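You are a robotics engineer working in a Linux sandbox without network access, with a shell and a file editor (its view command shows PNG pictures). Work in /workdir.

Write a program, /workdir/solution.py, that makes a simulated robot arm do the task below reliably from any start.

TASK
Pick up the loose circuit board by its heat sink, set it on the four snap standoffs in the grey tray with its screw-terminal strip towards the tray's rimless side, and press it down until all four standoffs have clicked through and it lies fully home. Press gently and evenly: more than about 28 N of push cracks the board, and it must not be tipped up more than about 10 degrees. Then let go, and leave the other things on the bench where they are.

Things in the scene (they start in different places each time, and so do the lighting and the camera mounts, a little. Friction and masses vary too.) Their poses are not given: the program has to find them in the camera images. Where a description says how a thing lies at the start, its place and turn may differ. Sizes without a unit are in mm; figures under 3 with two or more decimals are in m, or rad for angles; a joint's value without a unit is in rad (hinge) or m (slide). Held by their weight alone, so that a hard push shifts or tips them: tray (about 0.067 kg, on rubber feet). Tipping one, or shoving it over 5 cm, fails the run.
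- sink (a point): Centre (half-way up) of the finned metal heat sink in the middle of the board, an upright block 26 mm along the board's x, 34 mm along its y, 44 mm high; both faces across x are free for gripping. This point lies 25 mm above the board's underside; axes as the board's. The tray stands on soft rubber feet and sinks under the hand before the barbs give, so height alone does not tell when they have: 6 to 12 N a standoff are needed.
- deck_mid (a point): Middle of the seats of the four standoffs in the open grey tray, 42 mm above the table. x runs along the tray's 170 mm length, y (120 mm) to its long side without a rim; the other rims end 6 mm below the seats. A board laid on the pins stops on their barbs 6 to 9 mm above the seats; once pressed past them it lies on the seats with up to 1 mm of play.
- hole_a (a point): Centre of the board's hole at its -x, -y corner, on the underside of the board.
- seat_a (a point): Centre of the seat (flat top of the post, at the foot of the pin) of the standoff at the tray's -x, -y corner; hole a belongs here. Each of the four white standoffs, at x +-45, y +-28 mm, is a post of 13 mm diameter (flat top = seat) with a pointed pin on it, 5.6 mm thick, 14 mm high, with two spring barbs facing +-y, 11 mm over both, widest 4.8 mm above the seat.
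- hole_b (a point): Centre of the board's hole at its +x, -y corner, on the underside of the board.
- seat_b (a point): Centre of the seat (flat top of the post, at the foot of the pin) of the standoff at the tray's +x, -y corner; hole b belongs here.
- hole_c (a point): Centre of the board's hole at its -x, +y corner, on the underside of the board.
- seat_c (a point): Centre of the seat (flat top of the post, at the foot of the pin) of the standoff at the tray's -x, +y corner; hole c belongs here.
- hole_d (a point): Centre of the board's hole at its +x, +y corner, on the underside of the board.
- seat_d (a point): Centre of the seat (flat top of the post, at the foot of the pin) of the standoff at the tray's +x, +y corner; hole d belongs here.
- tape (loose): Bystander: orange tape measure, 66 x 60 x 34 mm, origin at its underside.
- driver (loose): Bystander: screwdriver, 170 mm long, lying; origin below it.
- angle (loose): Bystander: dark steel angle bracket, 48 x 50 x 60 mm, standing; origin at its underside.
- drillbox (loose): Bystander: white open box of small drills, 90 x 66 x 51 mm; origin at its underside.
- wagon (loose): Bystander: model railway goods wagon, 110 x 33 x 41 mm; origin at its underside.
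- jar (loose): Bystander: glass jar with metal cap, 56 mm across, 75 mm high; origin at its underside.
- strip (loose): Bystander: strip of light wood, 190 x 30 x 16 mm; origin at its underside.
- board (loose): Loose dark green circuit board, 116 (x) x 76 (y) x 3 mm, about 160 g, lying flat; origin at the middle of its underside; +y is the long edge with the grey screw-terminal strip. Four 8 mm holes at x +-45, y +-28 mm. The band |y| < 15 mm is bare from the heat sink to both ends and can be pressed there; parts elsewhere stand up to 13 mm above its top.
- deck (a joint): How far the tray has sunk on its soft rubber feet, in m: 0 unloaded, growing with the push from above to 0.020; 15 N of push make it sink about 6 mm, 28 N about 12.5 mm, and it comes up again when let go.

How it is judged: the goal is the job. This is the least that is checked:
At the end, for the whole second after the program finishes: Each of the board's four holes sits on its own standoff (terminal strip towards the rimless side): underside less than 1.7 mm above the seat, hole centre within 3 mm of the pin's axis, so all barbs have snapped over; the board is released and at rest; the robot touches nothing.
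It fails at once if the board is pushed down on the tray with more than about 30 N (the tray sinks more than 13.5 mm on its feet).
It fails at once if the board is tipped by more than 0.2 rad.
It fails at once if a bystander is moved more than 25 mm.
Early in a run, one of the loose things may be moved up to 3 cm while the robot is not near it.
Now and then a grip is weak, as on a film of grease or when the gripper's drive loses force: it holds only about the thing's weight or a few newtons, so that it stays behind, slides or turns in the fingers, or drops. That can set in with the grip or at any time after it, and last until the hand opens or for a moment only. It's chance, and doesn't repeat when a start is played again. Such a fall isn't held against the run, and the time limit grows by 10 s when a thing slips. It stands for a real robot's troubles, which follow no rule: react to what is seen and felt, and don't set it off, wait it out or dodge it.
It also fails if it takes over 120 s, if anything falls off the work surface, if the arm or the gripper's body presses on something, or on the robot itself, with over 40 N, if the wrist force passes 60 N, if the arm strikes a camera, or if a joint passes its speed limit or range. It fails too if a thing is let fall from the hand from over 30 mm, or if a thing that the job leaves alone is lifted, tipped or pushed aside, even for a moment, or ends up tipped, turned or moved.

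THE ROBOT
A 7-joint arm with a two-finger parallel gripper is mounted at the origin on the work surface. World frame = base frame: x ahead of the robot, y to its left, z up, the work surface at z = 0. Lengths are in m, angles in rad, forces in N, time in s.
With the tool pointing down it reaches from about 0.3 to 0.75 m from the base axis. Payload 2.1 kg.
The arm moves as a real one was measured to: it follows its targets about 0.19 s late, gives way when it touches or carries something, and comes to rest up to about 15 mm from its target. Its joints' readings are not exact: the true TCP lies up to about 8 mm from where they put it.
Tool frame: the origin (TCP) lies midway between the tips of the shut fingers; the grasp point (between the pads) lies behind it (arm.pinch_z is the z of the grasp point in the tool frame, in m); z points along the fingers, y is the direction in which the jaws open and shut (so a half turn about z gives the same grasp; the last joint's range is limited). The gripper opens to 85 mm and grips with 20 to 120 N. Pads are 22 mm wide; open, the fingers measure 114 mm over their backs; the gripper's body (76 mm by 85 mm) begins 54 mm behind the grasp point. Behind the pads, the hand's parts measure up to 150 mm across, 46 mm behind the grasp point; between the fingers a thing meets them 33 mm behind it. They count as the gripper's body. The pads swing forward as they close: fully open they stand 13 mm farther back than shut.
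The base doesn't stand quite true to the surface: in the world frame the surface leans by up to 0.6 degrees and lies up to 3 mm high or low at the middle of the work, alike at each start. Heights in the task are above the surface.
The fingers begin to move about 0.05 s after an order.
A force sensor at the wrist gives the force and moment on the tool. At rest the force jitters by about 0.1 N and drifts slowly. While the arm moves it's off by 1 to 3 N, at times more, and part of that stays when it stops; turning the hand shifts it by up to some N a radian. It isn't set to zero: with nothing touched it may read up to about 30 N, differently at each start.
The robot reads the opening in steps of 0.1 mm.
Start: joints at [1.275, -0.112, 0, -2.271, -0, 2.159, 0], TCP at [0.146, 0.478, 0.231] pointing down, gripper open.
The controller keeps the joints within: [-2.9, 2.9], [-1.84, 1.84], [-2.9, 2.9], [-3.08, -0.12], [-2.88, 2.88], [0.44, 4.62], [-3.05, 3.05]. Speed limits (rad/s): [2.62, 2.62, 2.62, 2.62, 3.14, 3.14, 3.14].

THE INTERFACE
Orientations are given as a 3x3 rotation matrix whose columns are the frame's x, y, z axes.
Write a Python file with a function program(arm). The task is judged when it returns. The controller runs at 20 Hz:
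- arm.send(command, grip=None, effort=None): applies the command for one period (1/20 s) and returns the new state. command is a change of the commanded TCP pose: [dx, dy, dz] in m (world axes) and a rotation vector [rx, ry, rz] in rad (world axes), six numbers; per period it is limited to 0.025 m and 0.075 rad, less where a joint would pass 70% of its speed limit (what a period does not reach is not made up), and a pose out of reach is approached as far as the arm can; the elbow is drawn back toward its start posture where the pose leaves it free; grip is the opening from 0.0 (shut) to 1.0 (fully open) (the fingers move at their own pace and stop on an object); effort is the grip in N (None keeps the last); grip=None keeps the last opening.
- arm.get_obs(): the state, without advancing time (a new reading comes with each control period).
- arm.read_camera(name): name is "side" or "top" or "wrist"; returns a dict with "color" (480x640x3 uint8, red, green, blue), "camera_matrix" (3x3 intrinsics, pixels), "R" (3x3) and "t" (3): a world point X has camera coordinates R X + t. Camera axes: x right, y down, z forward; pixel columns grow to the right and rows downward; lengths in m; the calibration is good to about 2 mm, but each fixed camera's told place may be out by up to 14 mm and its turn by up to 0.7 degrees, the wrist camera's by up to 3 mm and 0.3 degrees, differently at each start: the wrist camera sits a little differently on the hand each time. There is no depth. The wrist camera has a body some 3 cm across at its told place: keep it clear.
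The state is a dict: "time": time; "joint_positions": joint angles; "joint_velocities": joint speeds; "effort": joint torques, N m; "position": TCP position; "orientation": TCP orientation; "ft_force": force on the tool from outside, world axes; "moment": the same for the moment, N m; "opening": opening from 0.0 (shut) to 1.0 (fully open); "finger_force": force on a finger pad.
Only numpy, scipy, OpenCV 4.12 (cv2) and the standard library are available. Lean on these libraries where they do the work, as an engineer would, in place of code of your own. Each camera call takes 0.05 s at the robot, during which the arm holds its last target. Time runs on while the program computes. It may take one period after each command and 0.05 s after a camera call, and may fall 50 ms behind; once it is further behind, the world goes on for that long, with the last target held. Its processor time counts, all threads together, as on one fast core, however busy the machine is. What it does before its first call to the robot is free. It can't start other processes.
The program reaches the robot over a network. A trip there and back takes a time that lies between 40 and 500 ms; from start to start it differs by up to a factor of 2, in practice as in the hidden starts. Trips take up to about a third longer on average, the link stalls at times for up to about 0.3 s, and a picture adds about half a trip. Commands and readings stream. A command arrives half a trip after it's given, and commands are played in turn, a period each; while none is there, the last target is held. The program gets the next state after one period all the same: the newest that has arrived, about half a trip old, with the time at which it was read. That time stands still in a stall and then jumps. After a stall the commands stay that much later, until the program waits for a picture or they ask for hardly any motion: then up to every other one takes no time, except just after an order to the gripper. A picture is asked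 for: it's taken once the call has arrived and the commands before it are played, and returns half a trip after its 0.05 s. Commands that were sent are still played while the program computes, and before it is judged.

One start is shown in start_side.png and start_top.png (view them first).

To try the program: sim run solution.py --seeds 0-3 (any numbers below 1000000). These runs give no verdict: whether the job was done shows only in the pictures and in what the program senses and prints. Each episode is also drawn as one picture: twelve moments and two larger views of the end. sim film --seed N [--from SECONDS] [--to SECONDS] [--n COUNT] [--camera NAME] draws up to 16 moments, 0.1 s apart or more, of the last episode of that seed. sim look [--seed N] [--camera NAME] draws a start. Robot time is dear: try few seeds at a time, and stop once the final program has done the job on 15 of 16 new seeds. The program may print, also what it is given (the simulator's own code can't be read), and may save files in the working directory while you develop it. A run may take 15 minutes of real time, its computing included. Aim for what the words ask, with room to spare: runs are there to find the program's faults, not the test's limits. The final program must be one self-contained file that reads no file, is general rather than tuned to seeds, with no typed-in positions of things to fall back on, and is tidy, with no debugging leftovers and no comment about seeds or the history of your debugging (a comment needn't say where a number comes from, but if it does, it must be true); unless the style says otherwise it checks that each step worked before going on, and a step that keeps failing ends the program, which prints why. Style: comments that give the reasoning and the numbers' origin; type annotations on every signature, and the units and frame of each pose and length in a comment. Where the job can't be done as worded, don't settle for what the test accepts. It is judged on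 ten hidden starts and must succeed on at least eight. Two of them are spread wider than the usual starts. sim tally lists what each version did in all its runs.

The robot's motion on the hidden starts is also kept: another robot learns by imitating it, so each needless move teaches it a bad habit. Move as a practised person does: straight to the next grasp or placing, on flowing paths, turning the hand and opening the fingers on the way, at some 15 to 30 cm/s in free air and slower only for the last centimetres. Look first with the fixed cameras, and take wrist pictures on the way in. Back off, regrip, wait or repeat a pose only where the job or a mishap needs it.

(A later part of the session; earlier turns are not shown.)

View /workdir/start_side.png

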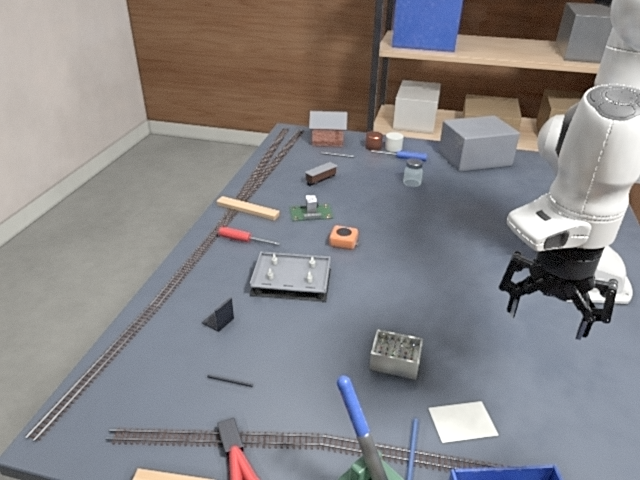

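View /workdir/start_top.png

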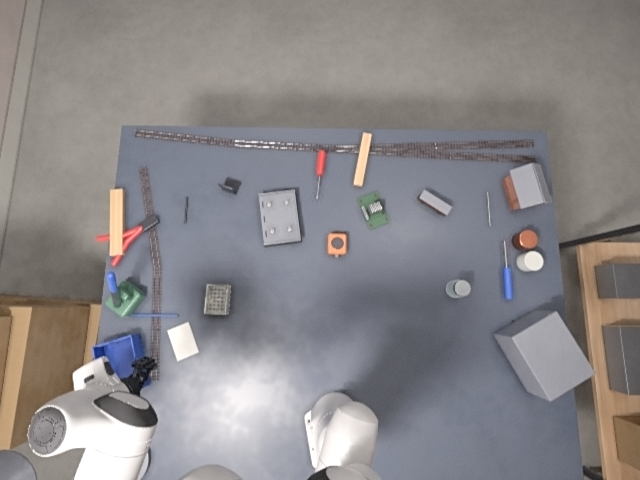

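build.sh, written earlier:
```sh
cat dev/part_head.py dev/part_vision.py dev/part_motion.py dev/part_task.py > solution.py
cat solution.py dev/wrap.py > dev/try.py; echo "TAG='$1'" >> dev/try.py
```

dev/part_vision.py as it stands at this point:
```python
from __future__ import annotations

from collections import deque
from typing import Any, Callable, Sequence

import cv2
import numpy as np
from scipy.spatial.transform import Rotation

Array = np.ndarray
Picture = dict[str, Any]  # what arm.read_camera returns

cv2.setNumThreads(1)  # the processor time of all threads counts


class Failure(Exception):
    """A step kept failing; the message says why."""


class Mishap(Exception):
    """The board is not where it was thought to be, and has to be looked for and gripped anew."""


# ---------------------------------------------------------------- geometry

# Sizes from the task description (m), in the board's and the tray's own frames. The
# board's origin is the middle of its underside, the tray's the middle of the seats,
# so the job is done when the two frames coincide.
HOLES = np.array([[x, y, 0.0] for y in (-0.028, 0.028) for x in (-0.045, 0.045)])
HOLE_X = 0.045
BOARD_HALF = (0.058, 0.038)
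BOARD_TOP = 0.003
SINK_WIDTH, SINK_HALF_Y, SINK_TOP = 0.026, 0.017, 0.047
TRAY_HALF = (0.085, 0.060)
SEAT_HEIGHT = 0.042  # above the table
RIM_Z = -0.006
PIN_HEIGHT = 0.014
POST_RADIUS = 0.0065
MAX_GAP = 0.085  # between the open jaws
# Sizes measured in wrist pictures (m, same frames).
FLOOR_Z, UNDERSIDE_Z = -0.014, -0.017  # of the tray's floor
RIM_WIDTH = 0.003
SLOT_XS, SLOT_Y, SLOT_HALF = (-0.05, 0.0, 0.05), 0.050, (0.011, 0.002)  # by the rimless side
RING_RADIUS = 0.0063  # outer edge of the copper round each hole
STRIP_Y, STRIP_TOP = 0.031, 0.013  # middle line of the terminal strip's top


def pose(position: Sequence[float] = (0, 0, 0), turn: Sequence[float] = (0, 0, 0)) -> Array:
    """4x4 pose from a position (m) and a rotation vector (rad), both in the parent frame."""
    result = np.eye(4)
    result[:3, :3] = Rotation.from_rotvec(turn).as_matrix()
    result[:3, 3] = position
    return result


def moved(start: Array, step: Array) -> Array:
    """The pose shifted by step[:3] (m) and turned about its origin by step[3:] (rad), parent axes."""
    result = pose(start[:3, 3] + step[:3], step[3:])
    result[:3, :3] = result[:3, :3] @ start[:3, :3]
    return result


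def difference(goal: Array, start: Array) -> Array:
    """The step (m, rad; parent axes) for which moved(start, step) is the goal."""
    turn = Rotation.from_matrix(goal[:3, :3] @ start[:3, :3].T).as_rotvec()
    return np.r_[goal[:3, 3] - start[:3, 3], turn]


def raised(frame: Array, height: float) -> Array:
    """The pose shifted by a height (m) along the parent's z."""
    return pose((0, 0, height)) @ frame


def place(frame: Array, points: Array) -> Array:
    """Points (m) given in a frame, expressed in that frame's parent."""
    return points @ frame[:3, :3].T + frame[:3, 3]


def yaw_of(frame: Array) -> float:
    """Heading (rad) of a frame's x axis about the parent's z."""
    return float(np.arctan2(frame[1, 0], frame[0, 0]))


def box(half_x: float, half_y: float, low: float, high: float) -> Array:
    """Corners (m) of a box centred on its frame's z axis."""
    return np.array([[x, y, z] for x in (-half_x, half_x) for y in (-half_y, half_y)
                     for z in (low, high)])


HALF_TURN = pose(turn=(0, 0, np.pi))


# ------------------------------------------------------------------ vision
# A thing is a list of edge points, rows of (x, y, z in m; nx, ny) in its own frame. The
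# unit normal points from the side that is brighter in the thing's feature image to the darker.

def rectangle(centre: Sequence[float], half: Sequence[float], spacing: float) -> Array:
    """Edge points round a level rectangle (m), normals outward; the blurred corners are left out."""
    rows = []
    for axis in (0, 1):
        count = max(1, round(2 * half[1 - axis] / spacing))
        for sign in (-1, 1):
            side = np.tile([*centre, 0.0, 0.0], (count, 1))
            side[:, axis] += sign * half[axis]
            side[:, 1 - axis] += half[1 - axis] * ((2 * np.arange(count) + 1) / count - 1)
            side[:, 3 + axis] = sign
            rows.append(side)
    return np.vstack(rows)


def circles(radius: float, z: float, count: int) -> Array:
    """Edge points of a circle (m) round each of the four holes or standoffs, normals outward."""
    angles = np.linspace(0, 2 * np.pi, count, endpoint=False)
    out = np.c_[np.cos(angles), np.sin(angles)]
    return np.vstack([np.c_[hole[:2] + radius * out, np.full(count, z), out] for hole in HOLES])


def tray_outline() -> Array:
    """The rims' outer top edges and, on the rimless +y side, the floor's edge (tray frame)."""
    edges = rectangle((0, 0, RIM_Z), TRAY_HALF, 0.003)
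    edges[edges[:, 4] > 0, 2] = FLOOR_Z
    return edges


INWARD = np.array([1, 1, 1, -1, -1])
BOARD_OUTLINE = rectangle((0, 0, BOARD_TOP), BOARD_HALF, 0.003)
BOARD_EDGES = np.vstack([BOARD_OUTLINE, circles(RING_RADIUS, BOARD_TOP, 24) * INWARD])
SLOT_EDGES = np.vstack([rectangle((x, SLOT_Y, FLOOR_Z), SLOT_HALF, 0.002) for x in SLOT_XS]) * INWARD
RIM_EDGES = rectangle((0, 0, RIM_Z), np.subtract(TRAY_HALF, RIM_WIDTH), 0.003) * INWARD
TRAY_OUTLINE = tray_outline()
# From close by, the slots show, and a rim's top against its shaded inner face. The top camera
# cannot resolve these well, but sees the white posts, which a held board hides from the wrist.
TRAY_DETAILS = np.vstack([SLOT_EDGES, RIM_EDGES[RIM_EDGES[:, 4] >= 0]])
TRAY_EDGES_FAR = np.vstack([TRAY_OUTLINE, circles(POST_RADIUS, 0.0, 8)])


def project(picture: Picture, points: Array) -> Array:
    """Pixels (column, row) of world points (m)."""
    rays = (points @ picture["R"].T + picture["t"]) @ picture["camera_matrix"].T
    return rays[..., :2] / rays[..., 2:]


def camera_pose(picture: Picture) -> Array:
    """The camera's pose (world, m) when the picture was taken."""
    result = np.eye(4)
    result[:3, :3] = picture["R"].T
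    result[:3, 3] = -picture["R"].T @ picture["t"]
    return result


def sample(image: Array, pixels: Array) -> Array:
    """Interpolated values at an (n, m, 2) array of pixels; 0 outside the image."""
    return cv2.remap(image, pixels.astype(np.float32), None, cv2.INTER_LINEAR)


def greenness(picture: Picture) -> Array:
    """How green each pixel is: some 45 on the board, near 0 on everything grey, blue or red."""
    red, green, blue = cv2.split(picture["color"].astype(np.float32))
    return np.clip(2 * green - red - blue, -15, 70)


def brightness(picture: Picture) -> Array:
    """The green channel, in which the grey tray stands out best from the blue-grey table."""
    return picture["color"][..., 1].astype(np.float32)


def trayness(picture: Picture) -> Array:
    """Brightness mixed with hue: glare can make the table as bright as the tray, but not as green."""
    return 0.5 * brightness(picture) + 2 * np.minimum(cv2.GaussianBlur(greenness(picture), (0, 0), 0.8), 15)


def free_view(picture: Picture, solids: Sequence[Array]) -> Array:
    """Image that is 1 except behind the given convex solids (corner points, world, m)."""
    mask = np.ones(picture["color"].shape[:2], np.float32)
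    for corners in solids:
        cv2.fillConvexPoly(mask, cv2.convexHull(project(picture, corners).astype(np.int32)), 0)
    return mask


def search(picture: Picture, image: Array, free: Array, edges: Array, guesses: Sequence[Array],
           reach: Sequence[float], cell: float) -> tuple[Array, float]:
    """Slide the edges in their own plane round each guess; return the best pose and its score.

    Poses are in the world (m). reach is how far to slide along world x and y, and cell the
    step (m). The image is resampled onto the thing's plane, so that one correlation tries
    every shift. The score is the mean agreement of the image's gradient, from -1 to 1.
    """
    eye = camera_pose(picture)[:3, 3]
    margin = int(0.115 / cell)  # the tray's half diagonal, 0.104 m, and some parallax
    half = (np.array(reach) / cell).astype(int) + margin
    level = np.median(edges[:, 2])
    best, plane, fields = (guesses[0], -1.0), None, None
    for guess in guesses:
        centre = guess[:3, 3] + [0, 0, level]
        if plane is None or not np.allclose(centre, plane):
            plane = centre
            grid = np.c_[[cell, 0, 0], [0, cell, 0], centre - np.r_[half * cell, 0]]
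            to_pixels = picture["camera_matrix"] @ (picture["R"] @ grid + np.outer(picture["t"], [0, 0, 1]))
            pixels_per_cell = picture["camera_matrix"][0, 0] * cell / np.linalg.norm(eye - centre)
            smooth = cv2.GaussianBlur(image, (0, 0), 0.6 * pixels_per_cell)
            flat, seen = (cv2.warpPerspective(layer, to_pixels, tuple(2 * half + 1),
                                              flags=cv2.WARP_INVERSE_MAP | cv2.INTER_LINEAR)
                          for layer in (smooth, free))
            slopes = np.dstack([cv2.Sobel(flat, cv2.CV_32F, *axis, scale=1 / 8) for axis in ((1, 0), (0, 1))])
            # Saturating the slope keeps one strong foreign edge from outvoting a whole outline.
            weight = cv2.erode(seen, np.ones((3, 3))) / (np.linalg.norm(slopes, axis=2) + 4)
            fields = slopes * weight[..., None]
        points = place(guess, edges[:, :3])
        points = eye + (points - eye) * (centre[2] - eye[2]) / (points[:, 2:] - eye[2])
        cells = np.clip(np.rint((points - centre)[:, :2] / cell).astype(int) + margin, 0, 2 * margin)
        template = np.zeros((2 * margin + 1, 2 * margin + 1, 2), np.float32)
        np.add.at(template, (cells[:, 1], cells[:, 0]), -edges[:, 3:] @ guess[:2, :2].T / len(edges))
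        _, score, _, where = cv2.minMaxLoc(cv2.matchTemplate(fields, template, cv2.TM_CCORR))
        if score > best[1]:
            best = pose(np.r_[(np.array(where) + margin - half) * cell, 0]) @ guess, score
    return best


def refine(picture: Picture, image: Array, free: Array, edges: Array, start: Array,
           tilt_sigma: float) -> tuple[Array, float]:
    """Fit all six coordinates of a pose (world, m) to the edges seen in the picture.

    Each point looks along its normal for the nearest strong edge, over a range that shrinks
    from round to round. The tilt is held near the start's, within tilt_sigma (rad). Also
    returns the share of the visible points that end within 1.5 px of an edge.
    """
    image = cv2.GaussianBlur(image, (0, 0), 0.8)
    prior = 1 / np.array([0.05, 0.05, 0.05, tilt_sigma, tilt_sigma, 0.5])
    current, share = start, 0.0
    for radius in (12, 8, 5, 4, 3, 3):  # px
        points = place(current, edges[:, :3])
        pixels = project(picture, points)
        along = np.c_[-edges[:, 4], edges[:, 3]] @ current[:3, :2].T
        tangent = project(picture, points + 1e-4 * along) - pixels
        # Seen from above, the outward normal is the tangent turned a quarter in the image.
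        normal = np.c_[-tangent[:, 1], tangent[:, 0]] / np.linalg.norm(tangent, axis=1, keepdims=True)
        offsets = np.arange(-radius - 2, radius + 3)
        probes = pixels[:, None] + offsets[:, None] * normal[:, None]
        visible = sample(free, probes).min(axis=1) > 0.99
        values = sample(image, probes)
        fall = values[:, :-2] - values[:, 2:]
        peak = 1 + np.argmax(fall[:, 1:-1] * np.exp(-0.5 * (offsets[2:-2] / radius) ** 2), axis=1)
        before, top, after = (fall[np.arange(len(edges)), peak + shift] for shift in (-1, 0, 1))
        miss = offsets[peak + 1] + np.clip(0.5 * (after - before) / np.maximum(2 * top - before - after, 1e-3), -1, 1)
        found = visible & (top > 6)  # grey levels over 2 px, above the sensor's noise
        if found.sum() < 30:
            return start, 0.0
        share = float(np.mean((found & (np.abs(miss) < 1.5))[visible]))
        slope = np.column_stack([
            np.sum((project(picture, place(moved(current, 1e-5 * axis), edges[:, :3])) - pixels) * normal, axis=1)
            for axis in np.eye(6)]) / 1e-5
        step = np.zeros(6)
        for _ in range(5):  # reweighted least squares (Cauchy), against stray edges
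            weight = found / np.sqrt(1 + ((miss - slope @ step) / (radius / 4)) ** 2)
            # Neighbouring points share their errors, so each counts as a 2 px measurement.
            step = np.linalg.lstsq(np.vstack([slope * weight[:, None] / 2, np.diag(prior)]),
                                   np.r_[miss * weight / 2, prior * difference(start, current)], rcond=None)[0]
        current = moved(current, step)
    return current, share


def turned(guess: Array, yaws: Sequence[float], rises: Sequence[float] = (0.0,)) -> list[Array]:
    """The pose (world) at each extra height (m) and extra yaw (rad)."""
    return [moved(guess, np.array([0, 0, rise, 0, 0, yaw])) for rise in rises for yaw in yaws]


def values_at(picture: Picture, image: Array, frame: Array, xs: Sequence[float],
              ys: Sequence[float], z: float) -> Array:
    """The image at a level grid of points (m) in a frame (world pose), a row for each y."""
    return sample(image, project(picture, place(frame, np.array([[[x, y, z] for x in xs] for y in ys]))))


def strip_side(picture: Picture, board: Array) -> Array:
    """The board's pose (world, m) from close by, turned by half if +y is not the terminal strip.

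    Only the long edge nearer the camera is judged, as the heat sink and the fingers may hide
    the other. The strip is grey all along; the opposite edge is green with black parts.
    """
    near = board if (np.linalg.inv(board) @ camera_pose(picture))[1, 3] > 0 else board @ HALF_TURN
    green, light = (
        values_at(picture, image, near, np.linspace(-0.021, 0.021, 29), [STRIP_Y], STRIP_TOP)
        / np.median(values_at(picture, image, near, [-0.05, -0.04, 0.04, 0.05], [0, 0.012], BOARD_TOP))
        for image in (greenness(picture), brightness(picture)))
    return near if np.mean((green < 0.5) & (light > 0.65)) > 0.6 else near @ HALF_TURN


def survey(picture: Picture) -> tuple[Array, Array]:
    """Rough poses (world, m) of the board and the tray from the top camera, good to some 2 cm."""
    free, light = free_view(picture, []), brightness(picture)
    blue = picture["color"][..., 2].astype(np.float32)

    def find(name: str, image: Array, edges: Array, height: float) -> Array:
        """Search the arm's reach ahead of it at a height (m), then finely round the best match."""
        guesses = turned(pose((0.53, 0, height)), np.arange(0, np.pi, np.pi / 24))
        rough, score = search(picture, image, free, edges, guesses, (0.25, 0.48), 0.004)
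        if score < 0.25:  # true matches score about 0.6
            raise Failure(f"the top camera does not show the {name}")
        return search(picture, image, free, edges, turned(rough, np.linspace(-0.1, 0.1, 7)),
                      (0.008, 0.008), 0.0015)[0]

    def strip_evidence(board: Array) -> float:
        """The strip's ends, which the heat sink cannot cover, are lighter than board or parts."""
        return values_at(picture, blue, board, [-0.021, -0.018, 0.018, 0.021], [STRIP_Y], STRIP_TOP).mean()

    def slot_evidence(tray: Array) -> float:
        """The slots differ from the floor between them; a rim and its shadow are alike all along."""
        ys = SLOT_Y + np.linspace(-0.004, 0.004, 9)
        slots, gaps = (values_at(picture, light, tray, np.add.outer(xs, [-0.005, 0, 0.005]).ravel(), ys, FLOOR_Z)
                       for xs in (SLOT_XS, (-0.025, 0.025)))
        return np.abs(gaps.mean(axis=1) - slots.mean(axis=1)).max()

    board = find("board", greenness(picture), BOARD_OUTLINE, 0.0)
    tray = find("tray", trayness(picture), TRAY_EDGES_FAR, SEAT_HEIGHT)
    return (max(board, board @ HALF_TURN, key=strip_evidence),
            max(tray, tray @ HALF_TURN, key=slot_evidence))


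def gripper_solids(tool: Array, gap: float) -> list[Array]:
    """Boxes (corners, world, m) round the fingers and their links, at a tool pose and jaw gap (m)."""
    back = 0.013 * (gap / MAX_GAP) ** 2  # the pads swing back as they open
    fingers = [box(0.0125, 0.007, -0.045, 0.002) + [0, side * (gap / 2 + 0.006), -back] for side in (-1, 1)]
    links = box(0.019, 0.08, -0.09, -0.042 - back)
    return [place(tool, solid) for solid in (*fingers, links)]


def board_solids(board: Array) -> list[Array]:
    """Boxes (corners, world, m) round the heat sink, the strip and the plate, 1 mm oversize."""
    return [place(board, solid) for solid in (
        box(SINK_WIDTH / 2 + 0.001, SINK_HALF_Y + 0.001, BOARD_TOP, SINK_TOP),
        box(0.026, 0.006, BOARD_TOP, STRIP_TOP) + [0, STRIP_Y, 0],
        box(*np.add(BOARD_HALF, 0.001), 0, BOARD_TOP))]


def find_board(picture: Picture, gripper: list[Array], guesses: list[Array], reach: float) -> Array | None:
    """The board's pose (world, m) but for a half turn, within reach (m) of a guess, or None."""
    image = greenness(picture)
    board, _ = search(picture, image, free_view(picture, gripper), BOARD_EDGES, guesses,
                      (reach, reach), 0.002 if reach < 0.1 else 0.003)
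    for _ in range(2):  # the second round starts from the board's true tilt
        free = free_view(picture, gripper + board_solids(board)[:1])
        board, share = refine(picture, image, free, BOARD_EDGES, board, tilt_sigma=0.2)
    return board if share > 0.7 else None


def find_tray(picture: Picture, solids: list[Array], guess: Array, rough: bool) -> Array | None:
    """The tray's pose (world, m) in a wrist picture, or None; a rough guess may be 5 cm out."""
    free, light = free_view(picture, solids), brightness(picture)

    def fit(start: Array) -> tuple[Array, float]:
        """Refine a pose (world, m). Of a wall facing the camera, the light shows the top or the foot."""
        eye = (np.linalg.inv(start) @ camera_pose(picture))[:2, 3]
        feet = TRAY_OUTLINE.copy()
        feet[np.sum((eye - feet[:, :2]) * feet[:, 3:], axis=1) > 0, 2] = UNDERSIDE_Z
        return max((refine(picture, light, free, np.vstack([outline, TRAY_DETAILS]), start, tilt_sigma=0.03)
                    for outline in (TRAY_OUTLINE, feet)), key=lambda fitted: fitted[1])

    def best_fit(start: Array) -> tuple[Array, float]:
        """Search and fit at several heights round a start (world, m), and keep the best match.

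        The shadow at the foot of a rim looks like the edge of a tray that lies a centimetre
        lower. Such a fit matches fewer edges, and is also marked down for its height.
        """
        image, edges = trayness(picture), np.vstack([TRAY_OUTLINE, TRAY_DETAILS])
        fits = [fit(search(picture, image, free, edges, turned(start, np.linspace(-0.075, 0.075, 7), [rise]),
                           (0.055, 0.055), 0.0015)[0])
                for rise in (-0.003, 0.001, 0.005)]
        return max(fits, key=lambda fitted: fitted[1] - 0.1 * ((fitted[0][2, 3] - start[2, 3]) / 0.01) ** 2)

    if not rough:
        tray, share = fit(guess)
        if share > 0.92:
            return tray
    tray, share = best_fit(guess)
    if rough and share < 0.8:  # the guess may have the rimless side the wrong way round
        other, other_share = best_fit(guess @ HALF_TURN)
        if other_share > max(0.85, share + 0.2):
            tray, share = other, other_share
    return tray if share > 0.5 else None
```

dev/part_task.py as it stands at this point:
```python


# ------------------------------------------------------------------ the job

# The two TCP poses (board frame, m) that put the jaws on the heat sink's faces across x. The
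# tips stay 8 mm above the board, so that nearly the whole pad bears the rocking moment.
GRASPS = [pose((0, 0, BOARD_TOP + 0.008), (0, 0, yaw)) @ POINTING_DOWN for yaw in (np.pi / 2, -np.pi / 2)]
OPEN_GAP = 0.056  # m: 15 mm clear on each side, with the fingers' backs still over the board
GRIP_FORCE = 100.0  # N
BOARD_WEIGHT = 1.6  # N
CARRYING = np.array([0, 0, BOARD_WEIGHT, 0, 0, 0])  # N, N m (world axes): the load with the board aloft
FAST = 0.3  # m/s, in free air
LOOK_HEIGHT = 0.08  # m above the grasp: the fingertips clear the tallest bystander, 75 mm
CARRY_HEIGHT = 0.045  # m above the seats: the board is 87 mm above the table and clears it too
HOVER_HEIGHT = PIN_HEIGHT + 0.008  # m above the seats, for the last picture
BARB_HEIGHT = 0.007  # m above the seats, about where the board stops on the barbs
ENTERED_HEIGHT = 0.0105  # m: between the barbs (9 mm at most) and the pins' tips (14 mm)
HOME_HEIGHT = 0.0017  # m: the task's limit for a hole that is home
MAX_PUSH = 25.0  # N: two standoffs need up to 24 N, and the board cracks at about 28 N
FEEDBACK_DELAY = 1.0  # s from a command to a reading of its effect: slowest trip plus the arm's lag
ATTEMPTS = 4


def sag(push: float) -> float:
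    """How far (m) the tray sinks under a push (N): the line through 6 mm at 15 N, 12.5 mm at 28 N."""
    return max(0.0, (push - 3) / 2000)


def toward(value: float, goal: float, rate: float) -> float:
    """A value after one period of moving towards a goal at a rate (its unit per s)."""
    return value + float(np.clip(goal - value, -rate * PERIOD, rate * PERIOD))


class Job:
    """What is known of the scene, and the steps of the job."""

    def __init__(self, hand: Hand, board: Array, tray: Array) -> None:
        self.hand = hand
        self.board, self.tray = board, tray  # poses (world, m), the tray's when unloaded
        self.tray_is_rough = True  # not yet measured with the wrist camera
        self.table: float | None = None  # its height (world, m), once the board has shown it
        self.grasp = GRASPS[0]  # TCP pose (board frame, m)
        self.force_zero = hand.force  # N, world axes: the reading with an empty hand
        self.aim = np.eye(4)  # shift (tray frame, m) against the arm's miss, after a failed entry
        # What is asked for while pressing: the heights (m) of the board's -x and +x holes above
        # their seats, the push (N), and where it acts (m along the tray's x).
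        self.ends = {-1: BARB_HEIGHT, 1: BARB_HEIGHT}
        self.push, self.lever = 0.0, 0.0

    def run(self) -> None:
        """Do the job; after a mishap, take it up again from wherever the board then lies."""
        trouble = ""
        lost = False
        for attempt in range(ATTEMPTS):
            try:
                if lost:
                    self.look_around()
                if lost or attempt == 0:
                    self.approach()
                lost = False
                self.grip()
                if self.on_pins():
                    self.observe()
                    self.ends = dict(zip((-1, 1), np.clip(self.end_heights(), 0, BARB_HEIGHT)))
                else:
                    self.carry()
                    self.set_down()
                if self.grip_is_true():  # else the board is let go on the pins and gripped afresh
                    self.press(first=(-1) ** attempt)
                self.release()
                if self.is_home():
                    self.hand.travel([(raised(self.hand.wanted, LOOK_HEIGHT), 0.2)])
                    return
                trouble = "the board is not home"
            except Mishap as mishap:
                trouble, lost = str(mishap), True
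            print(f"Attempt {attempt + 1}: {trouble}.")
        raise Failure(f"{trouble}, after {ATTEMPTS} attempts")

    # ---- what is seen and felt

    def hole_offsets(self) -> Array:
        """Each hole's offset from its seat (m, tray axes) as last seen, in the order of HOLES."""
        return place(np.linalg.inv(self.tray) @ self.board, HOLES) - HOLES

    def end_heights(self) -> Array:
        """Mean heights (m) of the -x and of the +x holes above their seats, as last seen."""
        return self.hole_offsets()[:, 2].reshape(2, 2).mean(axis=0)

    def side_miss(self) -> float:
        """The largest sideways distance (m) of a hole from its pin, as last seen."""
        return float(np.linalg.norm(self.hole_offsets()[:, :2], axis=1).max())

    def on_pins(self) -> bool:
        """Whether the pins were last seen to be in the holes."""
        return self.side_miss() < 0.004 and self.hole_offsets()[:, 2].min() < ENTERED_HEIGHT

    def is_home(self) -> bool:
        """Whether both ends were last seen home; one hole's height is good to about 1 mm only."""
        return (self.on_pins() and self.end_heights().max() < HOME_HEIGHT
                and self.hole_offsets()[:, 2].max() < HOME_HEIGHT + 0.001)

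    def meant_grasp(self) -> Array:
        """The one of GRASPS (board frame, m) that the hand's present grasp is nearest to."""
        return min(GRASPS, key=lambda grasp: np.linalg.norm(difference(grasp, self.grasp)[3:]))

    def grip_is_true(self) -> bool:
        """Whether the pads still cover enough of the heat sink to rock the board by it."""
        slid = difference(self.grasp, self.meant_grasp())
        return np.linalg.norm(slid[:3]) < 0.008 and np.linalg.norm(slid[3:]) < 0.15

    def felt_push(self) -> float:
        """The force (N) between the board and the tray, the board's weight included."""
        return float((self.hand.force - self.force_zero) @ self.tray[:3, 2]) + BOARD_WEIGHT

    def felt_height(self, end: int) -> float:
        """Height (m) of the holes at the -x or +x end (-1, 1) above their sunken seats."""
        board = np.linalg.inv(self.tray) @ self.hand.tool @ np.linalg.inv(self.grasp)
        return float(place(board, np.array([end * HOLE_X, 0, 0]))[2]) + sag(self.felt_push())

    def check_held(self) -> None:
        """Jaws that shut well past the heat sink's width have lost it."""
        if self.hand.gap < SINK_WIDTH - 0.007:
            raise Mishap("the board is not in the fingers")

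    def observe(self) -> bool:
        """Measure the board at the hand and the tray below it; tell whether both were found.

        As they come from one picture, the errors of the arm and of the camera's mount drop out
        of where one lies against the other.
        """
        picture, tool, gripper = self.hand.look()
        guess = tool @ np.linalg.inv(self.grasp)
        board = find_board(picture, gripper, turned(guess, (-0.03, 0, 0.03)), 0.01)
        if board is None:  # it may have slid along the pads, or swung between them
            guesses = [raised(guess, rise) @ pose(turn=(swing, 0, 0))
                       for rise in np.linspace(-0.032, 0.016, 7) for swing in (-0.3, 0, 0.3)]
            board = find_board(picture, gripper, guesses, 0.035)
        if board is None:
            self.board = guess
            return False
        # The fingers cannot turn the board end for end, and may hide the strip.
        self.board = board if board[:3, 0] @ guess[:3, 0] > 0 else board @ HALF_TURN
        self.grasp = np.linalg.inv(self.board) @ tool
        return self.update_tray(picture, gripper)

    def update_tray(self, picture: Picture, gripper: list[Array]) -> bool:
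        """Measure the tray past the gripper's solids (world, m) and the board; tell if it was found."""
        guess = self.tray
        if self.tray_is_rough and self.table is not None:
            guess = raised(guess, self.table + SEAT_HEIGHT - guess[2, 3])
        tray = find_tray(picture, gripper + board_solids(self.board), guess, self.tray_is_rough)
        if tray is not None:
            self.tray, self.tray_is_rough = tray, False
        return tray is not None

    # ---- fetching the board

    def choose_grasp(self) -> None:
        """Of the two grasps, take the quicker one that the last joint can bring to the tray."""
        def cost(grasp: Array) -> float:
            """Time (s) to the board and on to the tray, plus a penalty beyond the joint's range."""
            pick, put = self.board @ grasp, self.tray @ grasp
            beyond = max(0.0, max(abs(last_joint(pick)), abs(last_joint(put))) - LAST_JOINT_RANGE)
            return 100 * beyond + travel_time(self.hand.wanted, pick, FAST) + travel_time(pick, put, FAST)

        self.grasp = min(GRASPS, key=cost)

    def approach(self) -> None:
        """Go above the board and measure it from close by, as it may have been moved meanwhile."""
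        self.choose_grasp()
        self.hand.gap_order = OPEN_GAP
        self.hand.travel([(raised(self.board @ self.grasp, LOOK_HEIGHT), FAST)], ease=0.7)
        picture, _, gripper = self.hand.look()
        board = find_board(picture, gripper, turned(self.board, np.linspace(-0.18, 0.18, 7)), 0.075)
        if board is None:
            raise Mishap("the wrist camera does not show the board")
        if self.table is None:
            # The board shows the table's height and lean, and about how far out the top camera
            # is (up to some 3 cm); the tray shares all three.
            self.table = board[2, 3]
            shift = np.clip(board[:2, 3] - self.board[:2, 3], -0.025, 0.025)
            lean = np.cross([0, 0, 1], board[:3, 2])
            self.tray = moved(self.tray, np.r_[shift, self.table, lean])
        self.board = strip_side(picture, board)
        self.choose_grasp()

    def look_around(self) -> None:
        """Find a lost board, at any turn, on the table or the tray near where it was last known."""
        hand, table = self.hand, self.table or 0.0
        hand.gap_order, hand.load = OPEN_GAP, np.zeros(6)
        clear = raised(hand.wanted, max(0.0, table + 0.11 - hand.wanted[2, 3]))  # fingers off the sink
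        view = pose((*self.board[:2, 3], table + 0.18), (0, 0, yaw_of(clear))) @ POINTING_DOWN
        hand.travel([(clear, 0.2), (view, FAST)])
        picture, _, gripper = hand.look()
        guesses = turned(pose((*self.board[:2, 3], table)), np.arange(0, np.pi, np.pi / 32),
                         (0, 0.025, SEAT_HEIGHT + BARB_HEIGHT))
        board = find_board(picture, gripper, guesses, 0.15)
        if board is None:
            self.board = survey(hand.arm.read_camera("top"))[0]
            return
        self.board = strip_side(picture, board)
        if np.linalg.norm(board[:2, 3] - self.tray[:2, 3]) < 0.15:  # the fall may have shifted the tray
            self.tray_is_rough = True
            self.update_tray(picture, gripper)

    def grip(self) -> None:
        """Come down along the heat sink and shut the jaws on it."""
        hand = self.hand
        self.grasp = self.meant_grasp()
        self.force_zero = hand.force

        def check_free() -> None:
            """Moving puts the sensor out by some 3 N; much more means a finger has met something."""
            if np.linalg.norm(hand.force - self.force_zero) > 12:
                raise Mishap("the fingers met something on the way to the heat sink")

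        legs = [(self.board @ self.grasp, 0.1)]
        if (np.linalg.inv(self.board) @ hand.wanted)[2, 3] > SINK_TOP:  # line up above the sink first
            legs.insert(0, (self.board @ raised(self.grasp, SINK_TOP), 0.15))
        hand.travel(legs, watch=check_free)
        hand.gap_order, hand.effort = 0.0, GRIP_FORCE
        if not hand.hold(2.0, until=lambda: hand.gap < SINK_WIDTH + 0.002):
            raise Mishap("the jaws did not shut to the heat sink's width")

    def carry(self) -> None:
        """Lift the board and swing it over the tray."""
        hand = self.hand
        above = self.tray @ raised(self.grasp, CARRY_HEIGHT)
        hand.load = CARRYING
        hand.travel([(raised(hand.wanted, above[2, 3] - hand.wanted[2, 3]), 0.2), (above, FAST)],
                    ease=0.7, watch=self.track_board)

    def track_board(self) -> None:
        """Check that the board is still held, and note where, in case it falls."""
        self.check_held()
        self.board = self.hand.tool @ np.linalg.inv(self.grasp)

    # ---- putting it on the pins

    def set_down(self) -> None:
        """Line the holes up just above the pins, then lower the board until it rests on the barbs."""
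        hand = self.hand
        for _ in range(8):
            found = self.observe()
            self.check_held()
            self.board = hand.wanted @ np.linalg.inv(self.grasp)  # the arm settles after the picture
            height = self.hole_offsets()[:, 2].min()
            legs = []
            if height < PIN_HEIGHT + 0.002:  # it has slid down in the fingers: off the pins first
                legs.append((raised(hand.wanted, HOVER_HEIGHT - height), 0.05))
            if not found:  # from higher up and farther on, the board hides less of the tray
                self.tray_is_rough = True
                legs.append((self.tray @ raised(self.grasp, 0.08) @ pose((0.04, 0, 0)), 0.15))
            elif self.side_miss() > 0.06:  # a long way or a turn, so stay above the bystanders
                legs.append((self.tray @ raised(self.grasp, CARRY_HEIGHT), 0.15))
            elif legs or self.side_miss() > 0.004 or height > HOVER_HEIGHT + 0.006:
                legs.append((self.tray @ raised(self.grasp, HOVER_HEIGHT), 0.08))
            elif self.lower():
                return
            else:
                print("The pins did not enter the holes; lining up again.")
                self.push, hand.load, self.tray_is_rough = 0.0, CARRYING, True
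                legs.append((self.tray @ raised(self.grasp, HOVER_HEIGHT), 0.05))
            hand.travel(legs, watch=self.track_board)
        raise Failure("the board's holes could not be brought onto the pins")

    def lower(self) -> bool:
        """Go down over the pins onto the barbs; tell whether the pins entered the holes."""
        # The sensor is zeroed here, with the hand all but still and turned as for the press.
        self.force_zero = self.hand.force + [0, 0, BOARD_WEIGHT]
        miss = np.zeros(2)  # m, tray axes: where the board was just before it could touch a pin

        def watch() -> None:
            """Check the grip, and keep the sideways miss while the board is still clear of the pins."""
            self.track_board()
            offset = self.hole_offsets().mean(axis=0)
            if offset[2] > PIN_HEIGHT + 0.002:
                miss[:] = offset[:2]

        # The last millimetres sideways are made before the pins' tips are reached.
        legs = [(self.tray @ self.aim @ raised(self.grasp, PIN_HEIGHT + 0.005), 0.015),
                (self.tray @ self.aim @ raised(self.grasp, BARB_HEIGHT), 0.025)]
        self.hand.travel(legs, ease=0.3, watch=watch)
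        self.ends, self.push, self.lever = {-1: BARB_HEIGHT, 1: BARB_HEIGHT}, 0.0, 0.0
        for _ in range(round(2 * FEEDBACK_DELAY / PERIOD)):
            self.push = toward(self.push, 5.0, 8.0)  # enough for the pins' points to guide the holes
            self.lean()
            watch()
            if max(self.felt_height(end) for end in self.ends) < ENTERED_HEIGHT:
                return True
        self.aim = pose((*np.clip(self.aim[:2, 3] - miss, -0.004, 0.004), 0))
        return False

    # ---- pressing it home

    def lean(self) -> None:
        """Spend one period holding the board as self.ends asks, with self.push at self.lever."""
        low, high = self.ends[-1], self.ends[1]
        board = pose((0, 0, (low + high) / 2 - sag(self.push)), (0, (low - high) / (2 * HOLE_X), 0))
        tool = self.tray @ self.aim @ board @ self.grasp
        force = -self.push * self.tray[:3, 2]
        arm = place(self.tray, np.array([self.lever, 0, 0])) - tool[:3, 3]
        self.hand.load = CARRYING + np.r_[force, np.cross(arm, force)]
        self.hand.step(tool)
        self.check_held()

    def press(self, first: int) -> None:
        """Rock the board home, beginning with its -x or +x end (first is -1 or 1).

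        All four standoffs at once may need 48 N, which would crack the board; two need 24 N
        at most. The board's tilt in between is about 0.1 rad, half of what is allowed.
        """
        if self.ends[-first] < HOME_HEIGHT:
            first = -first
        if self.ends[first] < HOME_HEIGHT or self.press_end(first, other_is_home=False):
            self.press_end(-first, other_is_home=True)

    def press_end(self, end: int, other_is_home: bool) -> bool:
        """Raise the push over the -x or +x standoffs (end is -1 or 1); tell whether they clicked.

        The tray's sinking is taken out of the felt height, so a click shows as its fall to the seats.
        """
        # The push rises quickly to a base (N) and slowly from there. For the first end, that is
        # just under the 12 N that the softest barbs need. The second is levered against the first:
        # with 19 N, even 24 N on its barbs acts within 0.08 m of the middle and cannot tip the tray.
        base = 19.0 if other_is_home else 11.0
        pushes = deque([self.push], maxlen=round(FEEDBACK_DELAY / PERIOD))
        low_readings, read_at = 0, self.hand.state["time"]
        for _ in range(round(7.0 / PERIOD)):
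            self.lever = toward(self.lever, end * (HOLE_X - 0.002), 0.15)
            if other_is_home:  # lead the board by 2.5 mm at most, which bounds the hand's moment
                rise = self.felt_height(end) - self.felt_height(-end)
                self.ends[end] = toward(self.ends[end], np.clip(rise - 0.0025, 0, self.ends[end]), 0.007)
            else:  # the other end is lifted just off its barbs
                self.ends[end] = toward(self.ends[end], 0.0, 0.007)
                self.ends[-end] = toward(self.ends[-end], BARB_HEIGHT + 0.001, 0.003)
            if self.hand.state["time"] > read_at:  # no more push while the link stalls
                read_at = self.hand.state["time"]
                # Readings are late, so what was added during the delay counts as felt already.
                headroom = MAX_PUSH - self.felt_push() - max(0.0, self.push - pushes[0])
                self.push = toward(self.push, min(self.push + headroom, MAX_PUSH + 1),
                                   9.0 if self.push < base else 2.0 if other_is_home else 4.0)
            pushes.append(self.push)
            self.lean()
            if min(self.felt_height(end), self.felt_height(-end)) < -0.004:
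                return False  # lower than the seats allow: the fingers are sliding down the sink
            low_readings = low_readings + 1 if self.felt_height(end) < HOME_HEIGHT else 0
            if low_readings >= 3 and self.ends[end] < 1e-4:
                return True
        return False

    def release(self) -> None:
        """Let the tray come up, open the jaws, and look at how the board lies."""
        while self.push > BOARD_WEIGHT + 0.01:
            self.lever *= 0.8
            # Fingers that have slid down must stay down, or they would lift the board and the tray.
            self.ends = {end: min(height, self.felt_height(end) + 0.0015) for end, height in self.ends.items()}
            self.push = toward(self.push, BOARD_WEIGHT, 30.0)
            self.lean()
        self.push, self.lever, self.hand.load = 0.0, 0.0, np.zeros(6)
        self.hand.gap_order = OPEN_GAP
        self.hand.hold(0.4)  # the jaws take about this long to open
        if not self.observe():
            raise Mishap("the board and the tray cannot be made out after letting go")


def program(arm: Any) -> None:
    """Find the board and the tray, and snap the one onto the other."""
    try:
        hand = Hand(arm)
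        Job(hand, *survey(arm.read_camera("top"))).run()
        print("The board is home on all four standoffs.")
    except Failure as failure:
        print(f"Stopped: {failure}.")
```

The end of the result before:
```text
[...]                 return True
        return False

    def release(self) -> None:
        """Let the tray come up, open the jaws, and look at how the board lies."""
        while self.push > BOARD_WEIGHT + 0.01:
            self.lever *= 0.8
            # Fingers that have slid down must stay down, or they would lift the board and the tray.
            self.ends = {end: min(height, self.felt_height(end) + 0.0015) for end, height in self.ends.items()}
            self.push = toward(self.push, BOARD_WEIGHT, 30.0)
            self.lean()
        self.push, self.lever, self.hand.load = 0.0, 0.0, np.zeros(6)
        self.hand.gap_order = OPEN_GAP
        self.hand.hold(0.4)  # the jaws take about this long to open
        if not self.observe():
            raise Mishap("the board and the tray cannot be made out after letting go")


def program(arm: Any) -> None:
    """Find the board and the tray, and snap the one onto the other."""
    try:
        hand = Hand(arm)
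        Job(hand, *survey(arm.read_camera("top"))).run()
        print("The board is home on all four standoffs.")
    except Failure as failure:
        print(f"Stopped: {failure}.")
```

```bash
cd /workdir; python3 - <<'E'
s=open('dev/part_vision.py').read()
def rep(a,b):
    global s
    assert s.count(a)==1,(s.count(a),a); s=s.replace(a,b)
rep("start, tilt_sigma=0.03)","start, tilt_sigma=0.02)")
a=s.index("def survey");b=s.index("def gripper_solids")
s=s[:a]+'''def survey(picture: Picture, name: str, image: Array, edges: Array, height: float) -> list[Array]:
    """A thing's two possible poses (world, m), a half turn apart, from the top camera.

    The arm's whole reach ahead of it is searched at the thing's height (m), and then the best
    match finely. With the camera's own error the result is good to some 3 cm.
    """
    free = free_view(picture, [])
    guesses = turned(pose((0.53, 0, height)), np.arange(0, np.pi, np.pi / 24))
    rough, score = search(picture, image, free, edges, guesses, (0.25, 0.48), 0.004)
    if score < 0.25:  # true matches score about 0.6
        raise Failure(f"the top camera does not show the {name}")
    fine, _ = search(picture, image, free, edges, turned(rough, np.linspace(-0.1, 0.1, 7)), (0.008, 0.008), 0.0015)
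    return [fine, fine @ HALF_TURN]


def survey_board(picture: Picture) -> Array:
    """The board's rough pose (world, m) in the top camera's picture."""
    blue = picture["color"][..., 2].astype(np.float32)

    def strip_evidence(board: Array) -> float:
        """For a pose (world, m): the strip's ends hold more blue than green board or black parts."""
        return values_at(picture, blue, board, [-0.021, -0.018, 0.018, 0.021], [STRIP_Y], STRIP_TOP).mean()

    return max(survey(picture, "board", greenness(picture), BOARD_OUTLINE, 0.0), key=strip_evidence)


def survey_tray(picture: Picture) -> Array:
    """The tray's rough pose (world, m) in the top camera's picture."""
    light = brightness(picture)

    def slot_evidence(tray: Array) -> float:
        """For a pose (world, m): slots differ from the floor between them; a rim is alike all along."""
        ys = SLOT_Y + np.linspace(-0.004, 0.004, 9)
        slots, gaps = (values_at(picture, light, tray, np.add.outer(xs, [-0.005, 0, 0.005]).ravel(), ys, FLOOR_Z)
                       for xs in (SLOT_XS, (-0.025, 0.025)))
        return np.abs(gaps.mean(axis=1) - slots.mean(axis=1)).max()

    return max(survey(picture, "tray", trayness(picture), TRAY_EDGES_FAR, SEAT_HEIGHT), key=slot_evidence)


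'''+s[b:]
open('dev/part_vision.py','w').write(s)
s=open('dev/part_task.py').read()
rep("        self.table: float | None = None  # its height (world, m), once the board has shown it\n",
"        self.table = np.eye(4)  # pose (world, m) of a piece of the table, for its height and lean\n        self.table_is_measured = False\n")
rep('''        guess = self.tray
        if self.tray_is_rough and self.table is not None:
            guess = raised(guess, self.table + SEAT_HEIGHT - guess[2, 3])
''','''        # With the board in the way the tray's tilt shows poorly, so the fit starts from the table's.
        guess = moved(self.tray, np.r_[0, 0, 0, np.cross(self.tray[:3, 2], self.table[:3, 2])])
        if self.tray_is_rough:
            guess[2, 3] = self.table[2, 3] + SEAT_HEIGHT
''')
a=s.index("        if self.table is None:");b=s.index("        self.board = strip_side(picture, board)\n        self.choose_grasp()")
s=s[:a]+'''        if not self.table_is_measured:
            # The board shows the table's height and lean, and about how far out the top camera
            # is; the tray shares all three.
            self.table, self.table_is_measured = board, True
            shift = np.clip(board[:2, 3] - self.board[:2, 3], -0.025, 0.025)
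            self.tray = pose((*shift, board[2, 3])) @ self.tray
'''+s[b:]
rep('''        hand, table = self.hand, self.table or 0.0
        hand.gap_order, hand.load = OPEN_GAP, np.zeros(6)
''','''        hand, table = self.hand, self.table[2, 3]
        self.let_go()
''')
rep('survey(hand.arm.read_camera("top"))[0]','survey_board(hand.arm.read_camera("top"))')
rep('''        self.push, self.lever, self.hand.load = 0.0, 0.0, np.zeros(6)
        self.hand.gap_order = OPEN_GAP
        self.hand.hold(0.4)''','''        self.let_go()
        self.hand.hold(0.4)''')
rep('''    def release(self)''','''    def let_go(self) -> None:
        """From the next period on, open the jaws and neither carry nor push."""
        self.push, self.lever = 0.0, 0.0
        self.hand.gap_order, self.hand.load = OPEN_GAP, np.zeros(6)

    def withdraw(self) -> None:
        """Take the open hand straight up, clear of the board."""
        self.let_go()
        self.hand.travel([(raised(self.hand.wanted, LOOK_HEIGHT), 0.2)])

    def release(self)''')
rep('''                    self.hand.travel([(raised(self.hand.wanted, LOOK_HEIGHT), 0.2)])
                    return''','''                    self.withdraw()
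                    return''')
rep('''        raise Failure(f"{trouble}, after''','''        self.withdraw()
        raise Failure(f"{trouble}, after''')
rep('''        Job(hand, *survey(arm.read_camera("top"))).run()
''','''        picture = arm.read_camera("top")
        Job(hand, survey_board(picture), survey_tray(picture)).run()
''')
open('dev/part_task.py','w').write(s)
E
sh dev/build.sh e; sim run dev/try.py --seeds 8 | grep -v drawn; sim run dev/try.py --seeds 13-15 | grep -v drawn;  sim run dev/try.py --seeds 23 | grep -v drawn; python3 dev/an.py 'data/e_*'
```

```text
seed 8: ran (20.42 s, 0.37 s of it while the program computed)
  peaks (forces smoothed over 0.04 s; joint_speed as a share of its limit): {'wrist_N': 19.96, 'joint_speed': 0.3}
  printed:
    9.0 obs True miss [-1.8 -0.4  0.3  1.2  1.5 -8.7] rel [ 14.8   4.6  41.6 -19.5   2.8  10. ] holes [42.4 40.7 42.6 40.8] grasp [  -0.4   -1.7   12.3   10.1   -2.7 1571.7] shares [0.98, 0.98, 1.0, 1.0, 0.98, 0.98, 0.98, 0.98, 0.98, 0.98]
    10.5 obs True miss [ 0.4  0.2 -0.9  3.   4.3 -3.2] rel [ 1.5 -0.6 21.  -4.8 11.5 -5.5] holes [20.9 20.5 21.6 21.2] grasp [  -0.5   -1.7   12.3   10.5    1.4 1570.5] shares [1.0, 0.99, 1.0, 0.98]
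    17.9 obs True miss [ 0.3  1.1  0.7  0.8  3.  -1.4] rel [  0.5   0.1  -0.4 -15.6  -7.3  -2.2] holes [ 0.5 -0.9  0.1 -1.3] grasp [  -0.8   -1.3   13.4   18.5   12.6 1570.9] shares [0.94, 0.94, 1.0, 0.98]
    The board is home on all four standoffs.
    /workdir/data/e_80162.pkl
1 run
seed 13: ran (19.82 s, 0.37 s of it while the program computed)
  peaks (forces smoothed over 0.04 s; joint_speed as a share of its limit): {'wrist_N': 19.56, 'joint_speed': 0.55}
  printed:
    9.3 obs True miss [-1.6  4.4  0.8  6.6 -0.4  7.4] rel [-21.8  11.8  46.2 -32.7   7.9  27.7] holes [47.4 44.5 47.8 44.9] grasp [   2.     2.    12.1    7.4    6.5 1576.2] shares [0.97, 0.97, 0.97, 0.97, 1.0, 1.0, 1.0, 1.0, 1.0, 1.0]
    10.8 obs True miss [-0.6  2.   0.   6.   1.8 -3.6] rel [-1.5  1.1 24.3  2.6  5.1 -5. ] holes [24.1 24.3 24.3 24.6] grasp [   2.     2.1   12.1    7.6    4.  1577. ] shares [0.97, 0.97, 0.85, 0.93]
    17.2 obs True miss [ 0.5  0.   0.9  1.6 -0.8  0.9] rel [ 0.4  0.1 -0.1 -5.4  9.9 -2.6] holes [-0.1 -0.6  0.4 -0. ] grasp [   2.4    2.2   13.2    0.2    9.2 1580.3] shares [0.97, 0.97, 0.86, 0.98]
    The board is home on all four standoffs.
    /workdir/data/e_61484.pkl
seed 14: ran (22.86 s, 0.38 s of it while the program computed)
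  peaks (forces smoothed over 0.04 s; joint_speed as a share of its limit): {'wrist_N': 21.95, 'joint_speed': 0.29}
  printed:
    10.4 obs True miss [-1.4  2.5  1.8  3.7 -0.4 -7.9] rel [ 6.8 -8.3 49.6 -5.8 29.3 -7.9] holes [49.  48.5 50.6 50.1] grasp [   1.4   -1.2   11.5   -6.9   -5.9 1574.6] shares [0.98, 0.98, 0.88, 0.88, 0.69, 1.0, 0.69, 1.0, 0.63, 1.0]
    12.1 obs True miss [0.3 2.1 0.4 4.5 2.2 1.3] rel [ 1.2  2.  21.7 -8.2 -6.   2.1] holes [22.2 21.5 21.9 21.1] grasp [   1.4   -1.3   11.7   -1.6   -2.6 1574.1] shares [0.89, 0.88, 0.79, 1.0]
    20.2 obs True miss [-2.1 -0.7  0.4 -0.2  0.1 -2.2] rel [-0.9 -0.2 -0.   8.9  2.6 -0.1] holes [-0.5  0.3 -0.4  0.4] grasp [   0.6   -1.2   12.1   -3.5  -12.9 1571.8] shares [0.81, 0.81, 0.75, 1.0]
    The board is home on all four standoffs.
    /workdir/data/e_32030.pkl
seed 15: ran (19.91 s, 0.37 s of it while the program computed)
  peaks (forces smoothed over 0.04 s; joint_speed as a share of its limit): {'wrist_N': 20.39, 'joint_speed': 0.37}
  printed:
    8.9 obs True miss [ -1.6  -1.2   0.7  -0.2  -1.6 -11. ] rel [ -5.9 -19.9  42.  -29.3  -7.   13.8] holes [43.6 40.9 43.2 40.5] grasp [  -2.3    1.5   12.3    4.3    7.5 1576.1] shares [0.92, 0.92, 0.98, 0.98, 0.98, 0.97, 1.0, 0.99, 1.0, 0.99]
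    10.5 obs True miss [ 0.3  1.9  0.1 -0.1  0.7  1.7] rel [ 0.8 -0.1 25.2 -0.1  2.3  5.9] holes [25.2 25.1 25.3 25.3] grasp [  -2.2    1.6   12.2    0.5    3.6 1577.2] shares [0.96, 0.96, 0.89, 0.95]
    17.3 obs True miss [-0.   0.2  0.4 -3.4  1.1 -0.4] rel [ 0.2 -0.  -0.2 12.2 -7.  -5.2] holes [-0.6  0.5 -1.   0.1] grasp [  -1.9    1.5   12.5    6.    -8.1 1583.1] shares [0.94, 0.93, 0.93, 0.98]
    The board is home on all four standoffs.
    /workdir/data/e_42617.pkl
3 run
seed 23: ran (21.1 s, 0.37 s of it while the program computed)
  peaks (forces smoothed over 0.04 s; joint_speed as a share of its limit): {'wrist_N': 20.91, 'joint_speed': 0.49}
  printed:
    9.2 obs True miss [-2.7 -1.8  1.8 -0.2 -2.4  6.5] rel [-3.6 15.4 43.8 -9.6 -4.9 27. ] holes [44.3 43.5 44.1 43.2] grasp [   0.7   -1.5   11.6   13.3   -0.4 1576.2] shares [0.98, 0.98, 1.0, 1.0, 0.97, 0.96, 0.97, 0.96, 0.97, 0.96]
    11.0 obs True miss [-0.3  0.6 -0.   0.9  1.1 -2.7] rel [-0.4  0.8 24.2 -6.8  0.  -4.6] holes [24.5 23.9 24.5 23.9] grasp [   0.7   -1.5   11.5   11.     0.4 1575.9] shares [1.0, 1.0, 1.0, 0.8]
    18.5 obs True miss [-1.2  1.8  0.3  0.8  0.5  0.7] rel [ -1.1   0.1  -0.3   1.7 -10.4  -0.1] holes [-0.1  0.1 -0.6 -0.5] grasp [   0.1   -0.9   12.1   20.1   -2.3 1576. ] shares [0.99, 0.99, 0.97, 0.97]
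    The board is home on all four standoffs.
    /workdir/data/e_28510.pkl
1 run
data/e_80162.pkl entry xy,yaw [-0.   1.4  0.3] maxF 22.0 maxlat 5.7 maxtilt 0.093 minz -10.1 T 18.7
data/e_61484.pkl entry xy,yaw [-1.1  0.9 -3.3] maxF 21.3 maxlat 5.2 maxtilt 0.087 minz -9.2 T 18.1
data/e_42617.pkl entry xy,yaw [-0.2  0.8  0.3] maxF 21.9 maxlat 5.9 maxtilt 0.089 minz -9.4 T 18.2
data/e_32030.pkl entry xy,yaw [ 0.7  0.7 -3.6] maxF 23.3 maxlat 6.5 maxtilt 0.091 minz -10.1 T 21.1
data/e_28510.pkl entry xy,yaw [-0.5  1.1  0.5] maxF 23.0 maxlat 7.1 maxtilt 0.088 minz -10.0 T 19.4
```

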